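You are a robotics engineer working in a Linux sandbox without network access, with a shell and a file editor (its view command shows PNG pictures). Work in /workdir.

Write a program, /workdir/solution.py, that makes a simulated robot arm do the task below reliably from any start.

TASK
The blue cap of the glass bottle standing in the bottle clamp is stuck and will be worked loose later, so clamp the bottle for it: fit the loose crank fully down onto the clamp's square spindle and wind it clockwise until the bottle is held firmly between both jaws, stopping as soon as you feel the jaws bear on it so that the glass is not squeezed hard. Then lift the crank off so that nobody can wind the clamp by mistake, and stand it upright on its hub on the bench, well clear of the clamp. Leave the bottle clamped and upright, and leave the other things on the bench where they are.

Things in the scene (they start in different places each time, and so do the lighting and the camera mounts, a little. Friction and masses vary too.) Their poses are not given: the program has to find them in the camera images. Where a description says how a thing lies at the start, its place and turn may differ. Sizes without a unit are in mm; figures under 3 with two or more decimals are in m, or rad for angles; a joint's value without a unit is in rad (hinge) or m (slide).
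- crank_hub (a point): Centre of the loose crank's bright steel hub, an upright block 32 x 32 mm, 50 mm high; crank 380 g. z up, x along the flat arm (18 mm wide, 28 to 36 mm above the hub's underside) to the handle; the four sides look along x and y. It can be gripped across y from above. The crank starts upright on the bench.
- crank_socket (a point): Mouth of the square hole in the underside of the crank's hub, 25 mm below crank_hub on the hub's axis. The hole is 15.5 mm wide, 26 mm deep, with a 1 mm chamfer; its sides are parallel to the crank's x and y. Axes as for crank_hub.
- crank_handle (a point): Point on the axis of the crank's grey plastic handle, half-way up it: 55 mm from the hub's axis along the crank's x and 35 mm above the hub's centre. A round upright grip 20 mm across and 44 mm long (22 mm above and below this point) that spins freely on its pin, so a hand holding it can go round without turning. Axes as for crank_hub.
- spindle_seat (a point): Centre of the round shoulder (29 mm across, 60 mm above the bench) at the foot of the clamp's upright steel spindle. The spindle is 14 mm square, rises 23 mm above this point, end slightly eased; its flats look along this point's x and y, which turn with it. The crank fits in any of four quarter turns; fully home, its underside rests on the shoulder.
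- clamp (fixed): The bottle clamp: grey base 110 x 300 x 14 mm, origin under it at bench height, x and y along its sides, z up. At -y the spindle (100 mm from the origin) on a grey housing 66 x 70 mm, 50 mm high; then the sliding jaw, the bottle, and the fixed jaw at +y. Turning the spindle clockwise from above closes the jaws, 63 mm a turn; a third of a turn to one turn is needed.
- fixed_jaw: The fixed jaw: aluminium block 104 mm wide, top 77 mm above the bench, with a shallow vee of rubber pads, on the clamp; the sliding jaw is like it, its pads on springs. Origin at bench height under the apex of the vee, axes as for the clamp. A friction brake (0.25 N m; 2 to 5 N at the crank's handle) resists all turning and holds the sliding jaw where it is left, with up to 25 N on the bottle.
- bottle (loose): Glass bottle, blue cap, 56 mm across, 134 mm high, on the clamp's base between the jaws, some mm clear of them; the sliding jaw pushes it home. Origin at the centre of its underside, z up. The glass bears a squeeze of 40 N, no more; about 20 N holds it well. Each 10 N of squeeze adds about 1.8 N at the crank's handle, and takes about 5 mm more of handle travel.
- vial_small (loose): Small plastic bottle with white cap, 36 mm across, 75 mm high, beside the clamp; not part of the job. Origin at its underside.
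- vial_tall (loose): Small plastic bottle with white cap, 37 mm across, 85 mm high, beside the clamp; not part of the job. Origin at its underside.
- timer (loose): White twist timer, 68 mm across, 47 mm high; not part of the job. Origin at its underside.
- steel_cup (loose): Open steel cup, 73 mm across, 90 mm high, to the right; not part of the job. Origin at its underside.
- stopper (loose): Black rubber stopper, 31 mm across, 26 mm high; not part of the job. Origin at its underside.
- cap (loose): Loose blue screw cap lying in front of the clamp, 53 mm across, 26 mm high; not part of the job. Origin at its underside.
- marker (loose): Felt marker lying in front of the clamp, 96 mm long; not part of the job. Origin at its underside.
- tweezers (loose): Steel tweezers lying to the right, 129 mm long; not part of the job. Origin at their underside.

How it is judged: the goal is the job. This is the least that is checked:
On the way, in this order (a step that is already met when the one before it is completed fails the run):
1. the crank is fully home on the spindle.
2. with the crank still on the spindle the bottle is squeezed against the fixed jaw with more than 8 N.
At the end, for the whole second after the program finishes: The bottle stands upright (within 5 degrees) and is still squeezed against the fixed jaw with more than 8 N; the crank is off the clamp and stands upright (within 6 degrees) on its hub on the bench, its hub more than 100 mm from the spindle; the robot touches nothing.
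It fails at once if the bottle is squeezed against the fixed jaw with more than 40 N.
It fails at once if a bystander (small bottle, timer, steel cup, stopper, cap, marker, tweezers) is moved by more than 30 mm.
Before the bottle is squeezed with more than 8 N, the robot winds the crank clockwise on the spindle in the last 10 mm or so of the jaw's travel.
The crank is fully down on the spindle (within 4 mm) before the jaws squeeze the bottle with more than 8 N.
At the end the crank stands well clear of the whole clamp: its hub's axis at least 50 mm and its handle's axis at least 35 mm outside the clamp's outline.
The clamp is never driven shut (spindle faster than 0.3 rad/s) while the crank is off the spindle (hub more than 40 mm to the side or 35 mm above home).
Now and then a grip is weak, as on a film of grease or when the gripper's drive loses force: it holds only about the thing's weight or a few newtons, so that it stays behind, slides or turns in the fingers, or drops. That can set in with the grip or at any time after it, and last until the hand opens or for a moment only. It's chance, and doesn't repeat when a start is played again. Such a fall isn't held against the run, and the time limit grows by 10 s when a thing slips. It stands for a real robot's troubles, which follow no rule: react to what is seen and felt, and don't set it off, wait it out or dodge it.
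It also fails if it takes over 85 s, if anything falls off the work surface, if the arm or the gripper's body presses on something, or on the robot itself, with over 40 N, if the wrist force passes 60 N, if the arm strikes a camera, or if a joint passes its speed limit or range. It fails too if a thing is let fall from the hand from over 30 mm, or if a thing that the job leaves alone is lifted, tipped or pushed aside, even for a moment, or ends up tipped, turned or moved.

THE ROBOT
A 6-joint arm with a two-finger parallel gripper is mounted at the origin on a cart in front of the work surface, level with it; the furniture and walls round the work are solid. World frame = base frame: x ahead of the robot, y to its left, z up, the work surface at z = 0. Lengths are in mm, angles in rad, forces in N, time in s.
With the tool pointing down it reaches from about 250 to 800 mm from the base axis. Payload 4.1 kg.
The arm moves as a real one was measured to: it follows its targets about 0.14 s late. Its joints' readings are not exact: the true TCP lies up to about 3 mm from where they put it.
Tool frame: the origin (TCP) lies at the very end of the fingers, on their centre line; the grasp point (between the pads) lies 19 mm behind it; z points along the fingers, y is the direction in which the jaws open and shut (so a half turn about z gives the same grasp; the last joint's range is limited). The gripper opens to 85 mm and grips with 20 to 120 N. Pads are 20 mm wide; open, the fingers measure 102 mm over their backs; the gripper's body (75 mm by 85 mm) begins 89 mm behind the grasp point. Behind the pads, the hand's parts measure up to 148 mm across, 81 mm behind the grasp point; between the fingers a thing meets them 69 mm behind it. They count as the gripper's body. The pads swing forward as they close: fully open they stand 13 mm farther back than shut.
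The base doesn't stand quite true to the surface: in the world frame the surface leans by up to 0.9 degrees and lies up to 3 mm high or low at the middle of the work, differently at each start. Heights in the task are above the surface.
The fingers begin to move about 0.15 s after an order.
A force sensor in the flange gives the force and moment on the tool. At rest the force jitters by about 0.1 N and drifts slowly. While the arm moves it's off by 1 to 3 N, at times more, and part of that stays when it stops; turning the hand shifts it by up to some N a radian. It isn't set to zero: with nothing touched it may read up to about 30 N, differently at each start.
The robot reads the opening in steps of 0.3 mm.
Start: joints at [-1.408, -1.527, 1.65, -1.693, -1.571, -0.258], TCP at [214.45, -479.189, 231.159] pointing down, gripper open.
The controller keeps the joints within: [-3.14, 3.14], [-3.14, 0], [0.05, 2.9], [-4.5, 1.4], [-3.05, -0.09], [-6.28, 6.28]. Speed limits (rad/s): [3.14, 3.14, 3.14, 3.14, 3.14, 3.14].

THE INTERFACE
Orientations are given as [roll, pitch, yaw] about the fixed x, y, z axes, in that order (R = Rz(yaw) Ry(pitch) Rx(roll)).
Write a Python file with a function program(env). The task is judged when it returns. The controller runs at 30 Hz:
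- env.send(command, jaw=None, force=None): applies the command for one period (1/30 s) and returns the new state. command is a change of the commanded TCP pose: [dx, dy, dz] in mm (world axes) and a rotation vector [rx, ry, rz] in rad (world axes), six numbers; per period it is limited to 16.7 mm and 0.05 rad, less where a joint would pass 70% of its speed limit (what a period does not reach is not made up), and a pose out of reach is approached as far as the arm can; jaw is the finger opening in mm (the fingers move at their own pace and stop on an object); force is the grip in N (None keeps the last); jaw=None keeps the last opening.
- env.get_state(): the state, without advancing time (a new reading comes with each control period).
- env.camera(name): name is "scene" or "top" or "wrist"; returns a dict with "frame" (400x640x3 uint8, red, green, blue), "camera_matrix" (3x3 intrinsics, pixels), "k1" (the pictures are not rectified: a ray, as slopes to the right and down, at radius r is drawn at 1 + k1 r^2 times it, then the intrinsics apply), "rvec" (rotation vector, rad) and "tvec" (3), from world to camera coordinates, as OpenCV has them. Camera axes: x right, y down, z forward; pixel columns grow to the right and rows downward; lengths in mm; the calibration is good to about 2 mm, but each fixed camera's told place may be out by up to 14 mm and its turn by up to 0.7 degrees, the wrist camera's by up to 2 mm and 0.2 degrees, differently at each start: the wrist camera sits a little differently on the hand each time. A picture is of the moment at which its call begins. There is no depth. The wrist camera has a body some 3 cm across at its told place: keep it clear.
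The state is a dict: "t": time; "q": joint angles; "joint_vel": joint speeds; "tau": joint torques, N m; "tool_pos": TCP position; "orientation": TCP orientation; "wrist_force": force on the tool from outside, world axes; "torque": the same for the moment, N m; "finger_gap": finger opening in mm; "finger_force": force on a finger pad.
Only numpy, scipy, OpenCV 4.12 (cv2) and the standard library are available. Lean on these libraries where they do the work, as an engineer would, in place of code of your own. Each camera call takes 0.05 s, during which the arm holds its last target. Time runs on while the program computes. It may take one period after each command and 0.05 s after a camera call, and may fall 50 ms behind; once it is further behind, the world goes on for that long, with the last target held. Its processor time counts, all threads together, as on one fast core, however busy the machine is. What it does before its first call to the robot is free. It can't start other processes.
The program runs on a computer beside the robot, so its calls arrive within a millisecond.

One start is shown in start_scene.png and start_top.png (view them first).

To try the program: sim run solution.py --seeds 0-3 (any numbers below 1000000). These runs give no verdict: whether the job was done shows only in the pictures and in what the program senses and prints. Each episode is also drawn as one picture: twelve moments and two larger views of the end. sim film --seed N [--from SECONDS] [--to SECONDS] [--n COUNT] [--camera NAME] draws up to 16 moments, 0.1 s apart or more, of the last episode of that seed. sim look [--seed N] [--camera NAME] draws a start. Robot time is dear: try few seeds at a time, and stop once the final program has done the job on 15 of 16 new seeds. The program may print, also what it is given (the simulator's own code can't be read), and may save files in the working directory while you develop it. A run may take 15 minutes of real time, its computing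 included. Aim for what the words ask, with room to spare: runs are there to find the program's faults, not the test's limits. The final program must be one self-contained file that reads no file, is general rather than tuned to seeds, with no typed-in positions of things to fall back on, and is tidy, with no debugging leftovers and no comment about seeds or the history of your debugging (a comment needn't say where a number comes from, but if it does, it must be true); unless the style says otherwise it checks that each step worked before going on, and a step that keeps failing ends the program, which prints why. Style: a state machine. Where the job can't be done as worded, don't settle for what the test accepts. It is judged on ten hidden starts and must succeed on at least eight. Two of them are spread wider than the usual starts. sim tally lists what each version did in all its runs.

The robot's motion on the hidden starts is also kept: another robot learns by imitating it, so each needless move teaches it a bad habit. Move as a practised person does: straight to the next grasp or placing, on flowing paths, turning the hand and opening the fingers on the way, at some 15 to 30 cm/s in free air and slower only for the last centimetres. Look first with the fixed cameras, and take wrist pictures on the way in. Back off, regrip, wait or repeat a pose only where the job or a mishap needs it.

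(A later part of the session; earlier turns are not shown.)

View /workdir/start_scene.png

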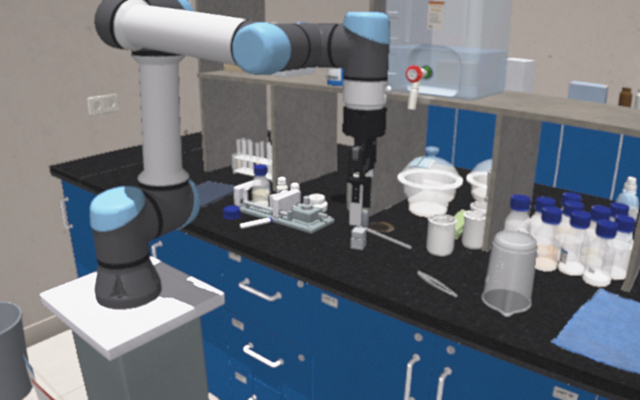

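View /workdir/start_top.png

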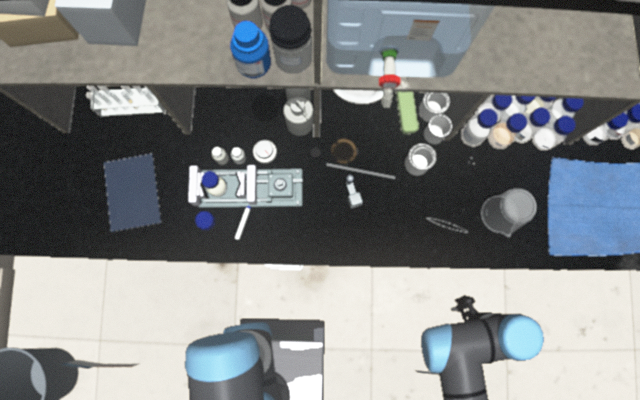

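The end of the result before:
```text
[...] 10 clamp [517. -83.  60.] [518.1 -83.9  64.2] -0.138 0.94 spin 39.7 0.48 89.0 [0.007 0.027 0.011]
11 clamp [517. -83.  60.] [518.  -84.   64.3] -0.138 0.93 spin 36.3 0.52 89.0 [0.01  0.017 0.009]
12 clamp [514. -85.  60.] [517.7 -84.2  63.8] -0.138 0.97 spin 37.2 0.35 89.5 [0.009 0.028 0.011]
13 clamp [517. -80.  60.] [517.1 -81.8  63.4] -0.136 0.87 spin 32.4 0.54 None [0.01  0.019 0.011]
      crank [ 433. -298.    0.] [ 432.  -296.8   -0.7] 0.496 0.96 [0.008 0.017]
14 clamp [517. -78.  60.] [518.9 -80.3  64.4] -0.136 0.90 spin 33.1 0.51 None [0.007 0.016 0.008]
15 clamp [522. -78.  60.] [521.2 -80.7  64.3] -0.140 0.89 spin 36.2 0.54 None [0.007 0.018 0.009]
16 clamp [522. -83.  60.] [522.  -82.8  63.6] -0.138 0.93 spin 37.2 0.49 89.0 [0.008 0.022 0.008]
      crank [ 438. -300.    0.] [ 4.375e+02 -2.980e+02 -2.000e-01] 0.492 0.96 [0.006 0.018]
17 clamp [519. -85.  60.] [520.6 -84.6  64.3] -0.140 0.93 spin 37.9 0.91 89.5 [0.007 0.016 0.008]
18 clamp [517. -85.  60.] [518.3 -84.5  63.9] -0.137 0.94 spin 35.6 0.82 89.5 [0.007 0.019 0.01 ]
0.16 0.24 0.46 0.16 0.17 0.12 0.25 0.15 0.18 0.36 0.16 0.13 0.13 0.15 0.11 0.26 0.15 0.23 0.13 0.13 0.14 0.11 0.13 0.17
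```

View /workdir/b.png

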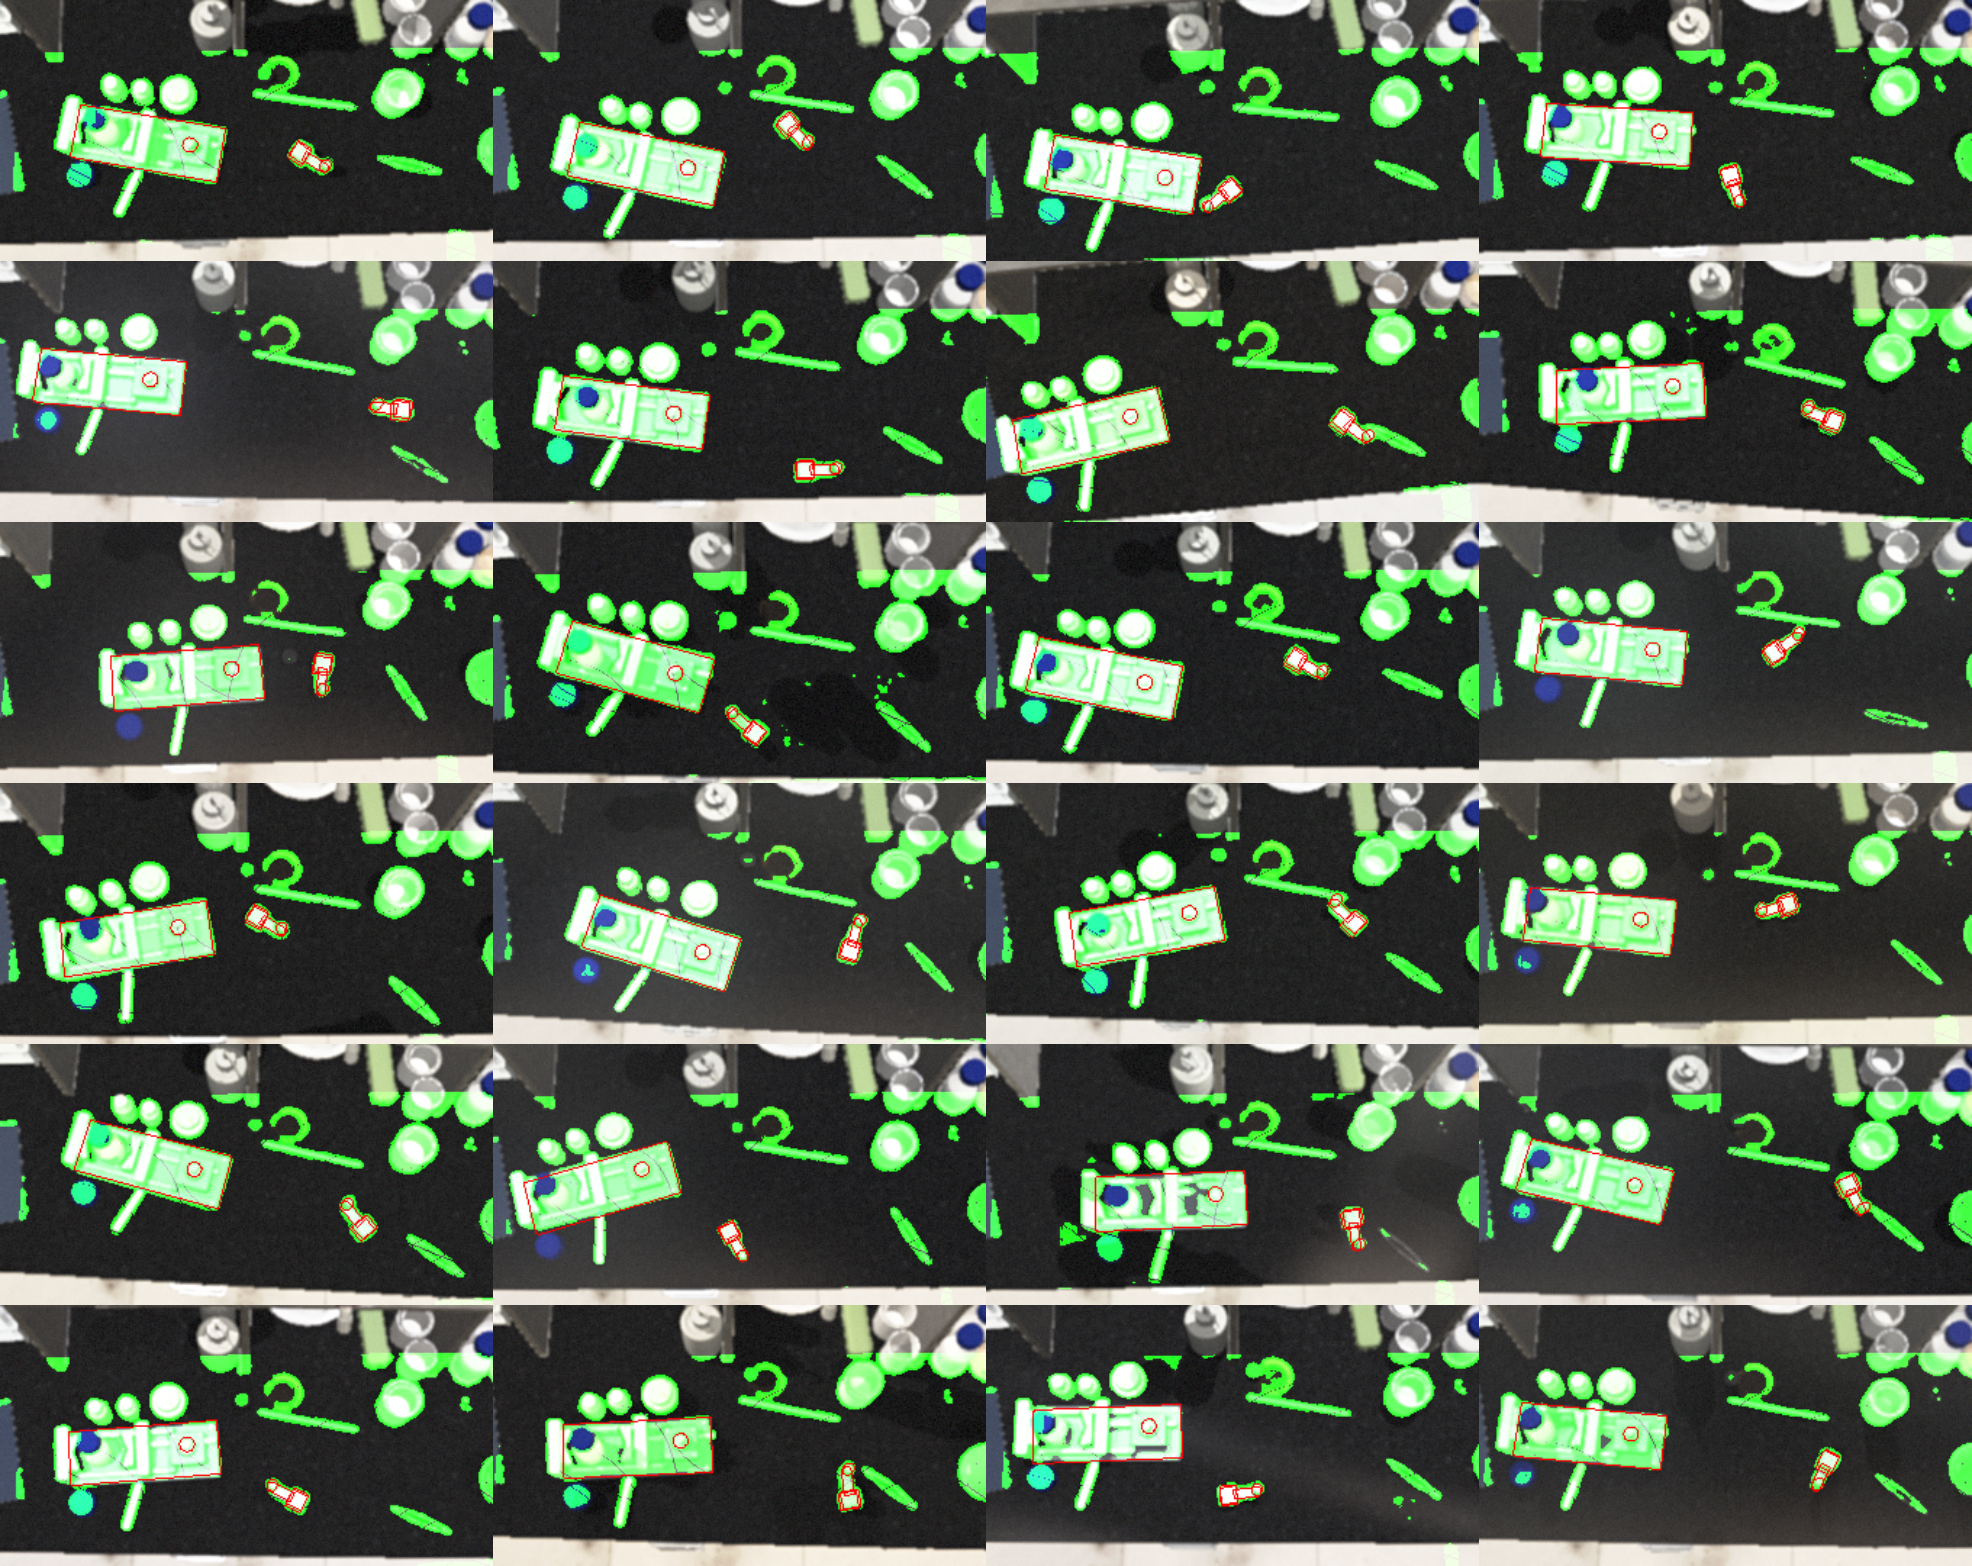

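```bash
cd /workdir; cat > ctl.py <<'E'


# ---------------------------------------------------------------- the arm

DT = 1 / 30
DOWN = rot([np.pi, 0, 0])


def ramp(x, low, high):
    return float(np.clip((x - low) / (high - low), 0, 1))


def limited(vector, most):
    return vector * min(1.0, most / (np.linalg.norm(vector) + 1e-12))


def closing_speed(error, top, braking, gain=7.0):
    """Velocity that closes an error as fast as allowed and comes to rest on it."""
    size = np.linalg.norm(error)
    return limited(error * gain, min(top, np.sqrt(2 * braking * size)))


class Arm:
    """Smooth velocity control of the downward-pointing hand, and what the hand feels."""

    def __init__(self, env):
        self.env = env
        self.state = env.get_state()
        self.p, self.yaw = np.array(self.state["tool_pos"], float), float(self.state["orientation"][2])
        self.v, self.w = np.zeros(3), 0.0
        self.jaw = None
        self.readings = []
        self.free_readings = []
        self.zero, self.turning_zero = np.zeros(6), 0j

    @property
    def t(self):
        return self.state["t"]

    @property
    def gap(self):
        return self.state["finger_gap"]

    @property
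    def tool(self):
        return Pose(self.state["tool_pos"], Rotation.from_euler("xyz", self.state["orientation"]).as_matrix())

    @property
    def true_yaw(self):
        return self.yaw + wrap(self.state["orientation"][2] - self.yaw)

    def drive(self, v, w=0.0, free=False):
        """One control period, with the commanded velocity eased towards v and w."""
        self.v = self.v + limited(np.asarray(v, float) - self.v, 1000 * DT)
        self.w += np.clip(w - self.w, -5 * DT, 5 * DT)
        self.p, self.yaw = self.p + self.v * DT, self.yaw + self.w * DT
        self.state = self.env.send([*(self.v * DT), 0, 0, self.w * DT], jaw=self.jaw, force=GRIP_FORCE)
        self.readings.append(np.r_[self.state["wrist_force"], self.state["torque"], self.true_yaw])
        if free:
            self.free_readings.append(self.readings[-1])

    def steer(self, goal, yaw, across=1.0, vertical=220.0):
        """One period of free flight towards a goal; across scales the sideways and turning speed."""
        error = goal - self.p
        v = np.r_[closing_speed(error[:2], 260 * across, 550), closing_speed(error[2:], vertical, 550)]
        self.drive(limited(v, 290), closing_speed(np.array([yaw - self.yaw]), 1.45 * across, 3.5)[0], free=True)

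    def stop(self):
        """Take the command back to where the hand really is."""
        self.v, self.w = np.zeros(3), 0.0
        back = limited(self.tool.p - self.p, 16)
        self.p = self.p + back
        self.state = self.env.send([*back, 0, 0, 0], jaw=self.jaw, force=GRIP_FORCE)

    def tare(self):
        """Zero the sensor. Part of its sideways offset turns with the hand; that part is fitted to the free flight."""
        past = np.array(self.free_readings)
        turn, force = np.exp(1j * past[:, 6]), past[:, 0] + 1j * past[:, 1]
        turn -= turn.mean()
        self.turning_zero = np.vdot(turn, force) / (np.vdot(turn, turn).real + 1.0)
        self.zero = np.zeros(6)
        self.zero = self.wrench(6)

    def wrench(self, count=2):
        """Force and moment since the last tare, averaged over the last count readings."""
        recent = np.mean(self.readings[-count:], 0)
        offset = self.turning_zero * np.exp(1j * recent[6])
        return recent[:6] - self.zero - [offset.real, offset.imag, 0, 0, 0, 0]

    def yielding(self, gain=0.3):
        """Sideways velocity that gives way to the force on the hand."""
        force = self.wrench()[:2]
        return limited(gain * (force - limited(force, 1.0)), 8)

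    def look(self):
        view = View(self.env.camera("wrist"))
        self.state = self.env.get_state()
        return view


# ---------------------------------------------------------------- the job

GRIP_FORCE, OPENING, GRIP_HEIGHT = 90, 52, 20.0
WRIST_CAMERA = np.array([64.72, -21.52, -188.93])


class Job:
    def __init__(self, env):
        self.arm = Arm(env)
        self.env = env
        self.votes = np.zeros(len(SPINDLE_YAWS))
        self.jaw_at = []
        self.clamp_seen = False
        self.held = None

    def picture(self):
        view = View(self.env.camera("wrist"))
        return view, self.tool_of(view)

    def tool_of(self, view):
        return view.to_camera.inv() * self.mount

    def see_clamp(self, view, hidden):
        guess = self.clamp if self.clamp_seen else slide(view, clamp_edges, self.clamp, 35, hidden)
        ring = guess(DARK_RING)
        if np.mean(view.contains(view.project(ring), 4) & ~view.covered(ring, hidden, 2)) < 0.7:
            return False
        pose, share = fit(view, clamp_edges, guess, [15, 15, 5, 0.008, 0.008, 0.1], hidden)
        if share > 0.6:
            self.clamp, self.clamp_seen = pose, True
            votes = spindle_votes(view, pose, hidden)
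            self.votes += votes
            jaw = jaw_position(view, pose, hidden)
            if jaw is not None:
                self.jaw_at.append(jaw)
            print('clamp', round(self.arm.t,2), pose.p.round(2), round(share,2), np.degrees(spindle_yaw(votes)).round(1), votes.max().round(2), jaw)
        return share > 0.6

    def run(self):
        arm = self.arm
        top = View(self.env.camera("top"))
        self.mount = View(self.env.camera("wrist")).to_camera * arm.tool
        self.clamp = spot_clamp(top)
        crank = spot_crank(top, self.clamp)
        yaw = 0.75 + wrap(crank.yaw - 0.75, np.pi)
        arm.jaw = OPENING
        seen, due = False, arm.t + 0.9
        while True:
            yaw += wrap(crank.yaw - yaw, np.pi)
            goal = crank([0, 0, GRIP_HEIGHT])
            off = np.linalg.norm(goal[:2] - arm.p[:2]) + 60 * abs(yaw - arm.yaw)
            arm.steer(goal + [0, 0, 75 * ramp(off, 3, 12) + min(0.7 * off, 130)], yaw)
            if arm.t > due and arm.p[2] > 80:
                view, tool = self.picture()
                hidden = hand_bodies(tool, arm.gap)
                guess = crank if seen else slide(view, crank_edges, crank, 35, hidden)
                pose, share = fit(view, crank_edges, guess, [15, 15, 4, 0.008, 0.008, 0.3], hidden)
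                print('crank', round(arm.t,2), tool.p.round(), pose.p.round(2), round(pose.yaw,3), round(share,2))
                if share > 0.7:
                    crank, seen = pose, True
                arm.steer(goal + [0, 0, 75 * ramp(off, 3, 12) + min(0.7 * off, 130)], yaw)
                self.see_clamp(view, hidden)
                due = arm.t + 0.35
            if np.linalg.norm(arm.p - goal) < 1.5:
                break
        arm.jaw = 0
        for _ in range(24):
            arm.steer(goal, yaw)
        view, tool = self.picture()
        guess = Pose.upright(crank.p, tool.yaw + np.pi * round((crank.yaw - tool.yaw) / np.pi))
        pose, share = fit(view, crank_edges, guess, [2, 2, 1, 0.005, 0.005, 0.005], hand_bodies(tool, 32))
        held = tool.inv() * pose
        print('held', held.p.round(2), (tool.inv() * guess).p.round(2), share)
        due, target = arm.t + 0.4, max(arm.yaw, 0.3)
        while True:
            yaw = target + wrap(spindle_yaw(self.votes) - target, np.pi / 2)
            home = self.clamp.p - Pose([0, 0, 0], rot([0, 0, yaw]) @ DOWN)(held.p)
            goal = home + [0, 0, SPINDLE_HEIGHT + 10]
            off = np.linalg.norm(goal[:2] - arm.p[:2])
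            arm.steer(goal + [0, 0, min(0.2 * off, 15)], yaw, across=ramp(arm.p[2] - GRIP_HEIGHT, 10, 75))
            if arm.t > due and off > 20:
                view, tool = self.picture()
                self.see_clamp(view, hand_bodies(tool, 32) + [(tool * held)(part) for part in CRANK])
                due = arm.t + 0.2
            if off < 0.3 and abs(yaw - arm.yaw) < 0.01:
                break
        for _ in range(8):
            arm.steer(goal, yaw)
        self.picture()
        arm.tare()
        print('home', home, yaw, arm.turning_zero, arm.t)
        while arm.wrench()[2] < 6:
            arm.drive([*arm.yielding(), -10])
        arm.stop()
        print('stopped', arm.tool.p - home, arm.t)
        for _ in range(10):
            arm.drive([*arm.yielding(), 0.3 * (arm.wrench()[2] - 3)])
        self.picture()
        if arm.tool.p[2] - home[2] > 6:
            return
        start, log = arm.yaw, []
        while start - arm.yaw < 6.6 and arm.state['q'][5] < 6.1:
            arm.drive([*arm.yielding(), 0.1 * (arm.wrench()[2] - 3)], -0.45)
            log.append((start - arm.true_yaw, arm.wrench()[5]))
            a = np.array(log)
            if a[-1, 0] > 1.2 and a[-1, 1] - np.median(a[(a[:, 0] > a[-1, 0] - 0.7) & (a[:, 0] < a[-1, 0] - 0.3), 1]) > 0.1:
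                break
            if np.linalg.norm(arm.wrench()[:3]) > 35:
                return
        for _ in range(20):
            arm.drive([*arm.yielding(), 0])
        print('wound', start - arm.yaw, arm.t)
        self.picture()
        for _ in range(14):
            arm.drive([*arm.yielding(), 0], 0.28)
        for _ in range(8):
            arm.drive([*arm.yielding(), 0])
        while arm.p[2] < home[2] + 33 and arm.wrench()[2] > -25:
            arm.drive([*arm.yielding(), 40])
        goal = crank([0, 0, GRIP_HEIGHT + 6])
        due = arm.t
        while np.linalg.norm(arm.p - goal) > 1.5:
            off = np.linalg.norm(goal[:2] - arm.p[:2])
            arm.steer(goal + [0, 0, 95 * ramp(off, 0, 40)], arm.yaw)
            if arm.t > due:
                self.picture(); due = arm.t + 0.3
        for _ in range(8):
            arm.steer(goal, arm.yaw)
        arm.tare()
        while arm.wrench()[2] < 5:
            arm.drive([0, 0, -10])
        arm.stop()
        print('down', arm.tool.p - crank([0, 0, GRIP_HEIGHT]))
        arm.jaw = OPENING
        for _ in range(15):
            arm.drive([0, 0, 0])
        for _ in range(25):
            arm.steer(goal + [0, 0, 90], arm.yaw)
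        self.picture()


def program(env):
    Job(env).run()
E
cat > wrap.py <<'E'

_program = program
class _Env:
    def __init__(s, env): s.e=env; s.log=[]; s.pics=[]
    def get_state(s): return s.e.get_state()
    def send(s, c, jaw=None, force=None):
        if _FAULT: jaw, force = _FAULT(s, jaw, force)
        st=s.e.send(c, jaw=jaw, force=force); s.log.append((list(c),jaw,st)); return st
    def camera(s, n):
        st=s.e.get_state(); c=s.e.camera(n); s.pics.append((n,st,c)); return c
_FAULT=None
def program(env):
    import pickle, os, traceback
    e=_Env(env)
    try: _program(e)
    except Exception: print(traceback.format_exc())
    k=int(abs(e.log[0][2]['wrist_force'][2])*1000)
    n=len([f for f in os.listdir('d') if f.startswith('run')])
    print('log',f'd/run{n}_{k}.pkl'); pickle.dump((e.log,e.pics),open(f'd/run{n}_{k}.pkl','wb'))
E
cat vis.py mod.py ctl.py wrap.py > dev.py; sim run dev.py --seeds 0-1
```

```text
seed 0: ran (26.07 s, 0.07 s of it while the program computed)
  peaks (forces smoothed over 0.04 s; joint_speed as a share of its limit): {'wrist_N': 17.66, 'joint_speed': 0.32}
  printed:
    crank 0.91 [ 315. -400.  225.] [ 435.47 -296.29    0.46] 0.513 0.92
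    clamp 0.99 [520.28 -80.84  63.2 ] 0.91 0.0 0.0 None
    crank 1.36 [ 391. -337.  195.] [ 434.65 -297.78    0.46] 0.516 0.96
    clamp 1.44 [519.05 -83.39  64.41] 0.87 37.1 0.36 None
    crank 1.81 [ 431. -301.  113.] [ 434.31 -298.54    1.2 ] 0.504 0.99
    held [-0.04  0.47 19.86] [-0.11 -0.7  20.95] 0.9389312977099237
    clamp 4.08 [519.1  -84.64  64.31] 0.94 36.4 1.11 None
    clamp 4.29 [518.86 -84.84  64.77] 0.91 36.7 0.59 None
    clamp 4.51 [518.62 -84.63  64.61] 0.92 36.8 0.55 88.5
    home [518.36260428 -84.2260555   84.47119731] 0.6407237403837877 (-6.1634301058890575+4.358922655157859j) 5.525
    stopped [ 0.07772979 -0.06036482 -0.51412746] 9.075
    wound 3.855000000000005 18.6917
    down [ 0.02466554 -0.1439409   0.96180685]
    log d/run1_20289.pkl
seed 1: ran (9.27 s)
  peaks (forces smoothed over 0.04 s; joint_speed as a share of its limit): {'wrist_N': 11.16, 'joint_speed': 0.31}
  printed:
    crank 0.93 [ 361. -434.  225.] [ 543.26 -397.46   -0.6 ] 3.138 0.98
    crank 1.38 [ 458. -411.  185.] [ 5.4206e+02 -3.9761e+02  1.5000e-01] -3.135 0.94
    crank 1.83 [ 532. -399.  117.] [ 5.4102e+02 -3.9762e+02  9.0000e-02] -3.138 0.98
    held [-0.55 -0.94 21.31] [-0.43 -0.46 21.07] 0.9583333333333334
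    clamp 4.57 [553.89  29.91  59.95] 0.92 28.8 0.61 None
    clamp 4.78 [553.78  29.33  60.3 ] 0.95 29.6 0.81 None
    clamp 5.0 [553.59  28.63  60.63] 0.95 30.1 0.9 89.5
    clamp 5.22 [553.36  27.85  61.04] 0.99 32.5 0.97 90.0
    clamp 5.43 [553.3   27.45  61.42] 0.99 29.8 0.99 90.0
    clamp 5.65 [553.04  27.48  60.84] 0.98 29.0 0.81 90.5
    home [553.98672943  26.94512256  82.15844907] 0.5240767396938688 (5.37645349872644+0.9107987935875647j) 6.6
    stopped [ 4.71633065e-03 -1.15726895e-03  2.50584336e+01] 7.5833
    log d/run0_5362.pkl
seed 0 drawn, picture: /workdir/pics/film_5_0.png
seed 1 drawn, picture: /workdir/pics/film_5_1.png
2 run
```

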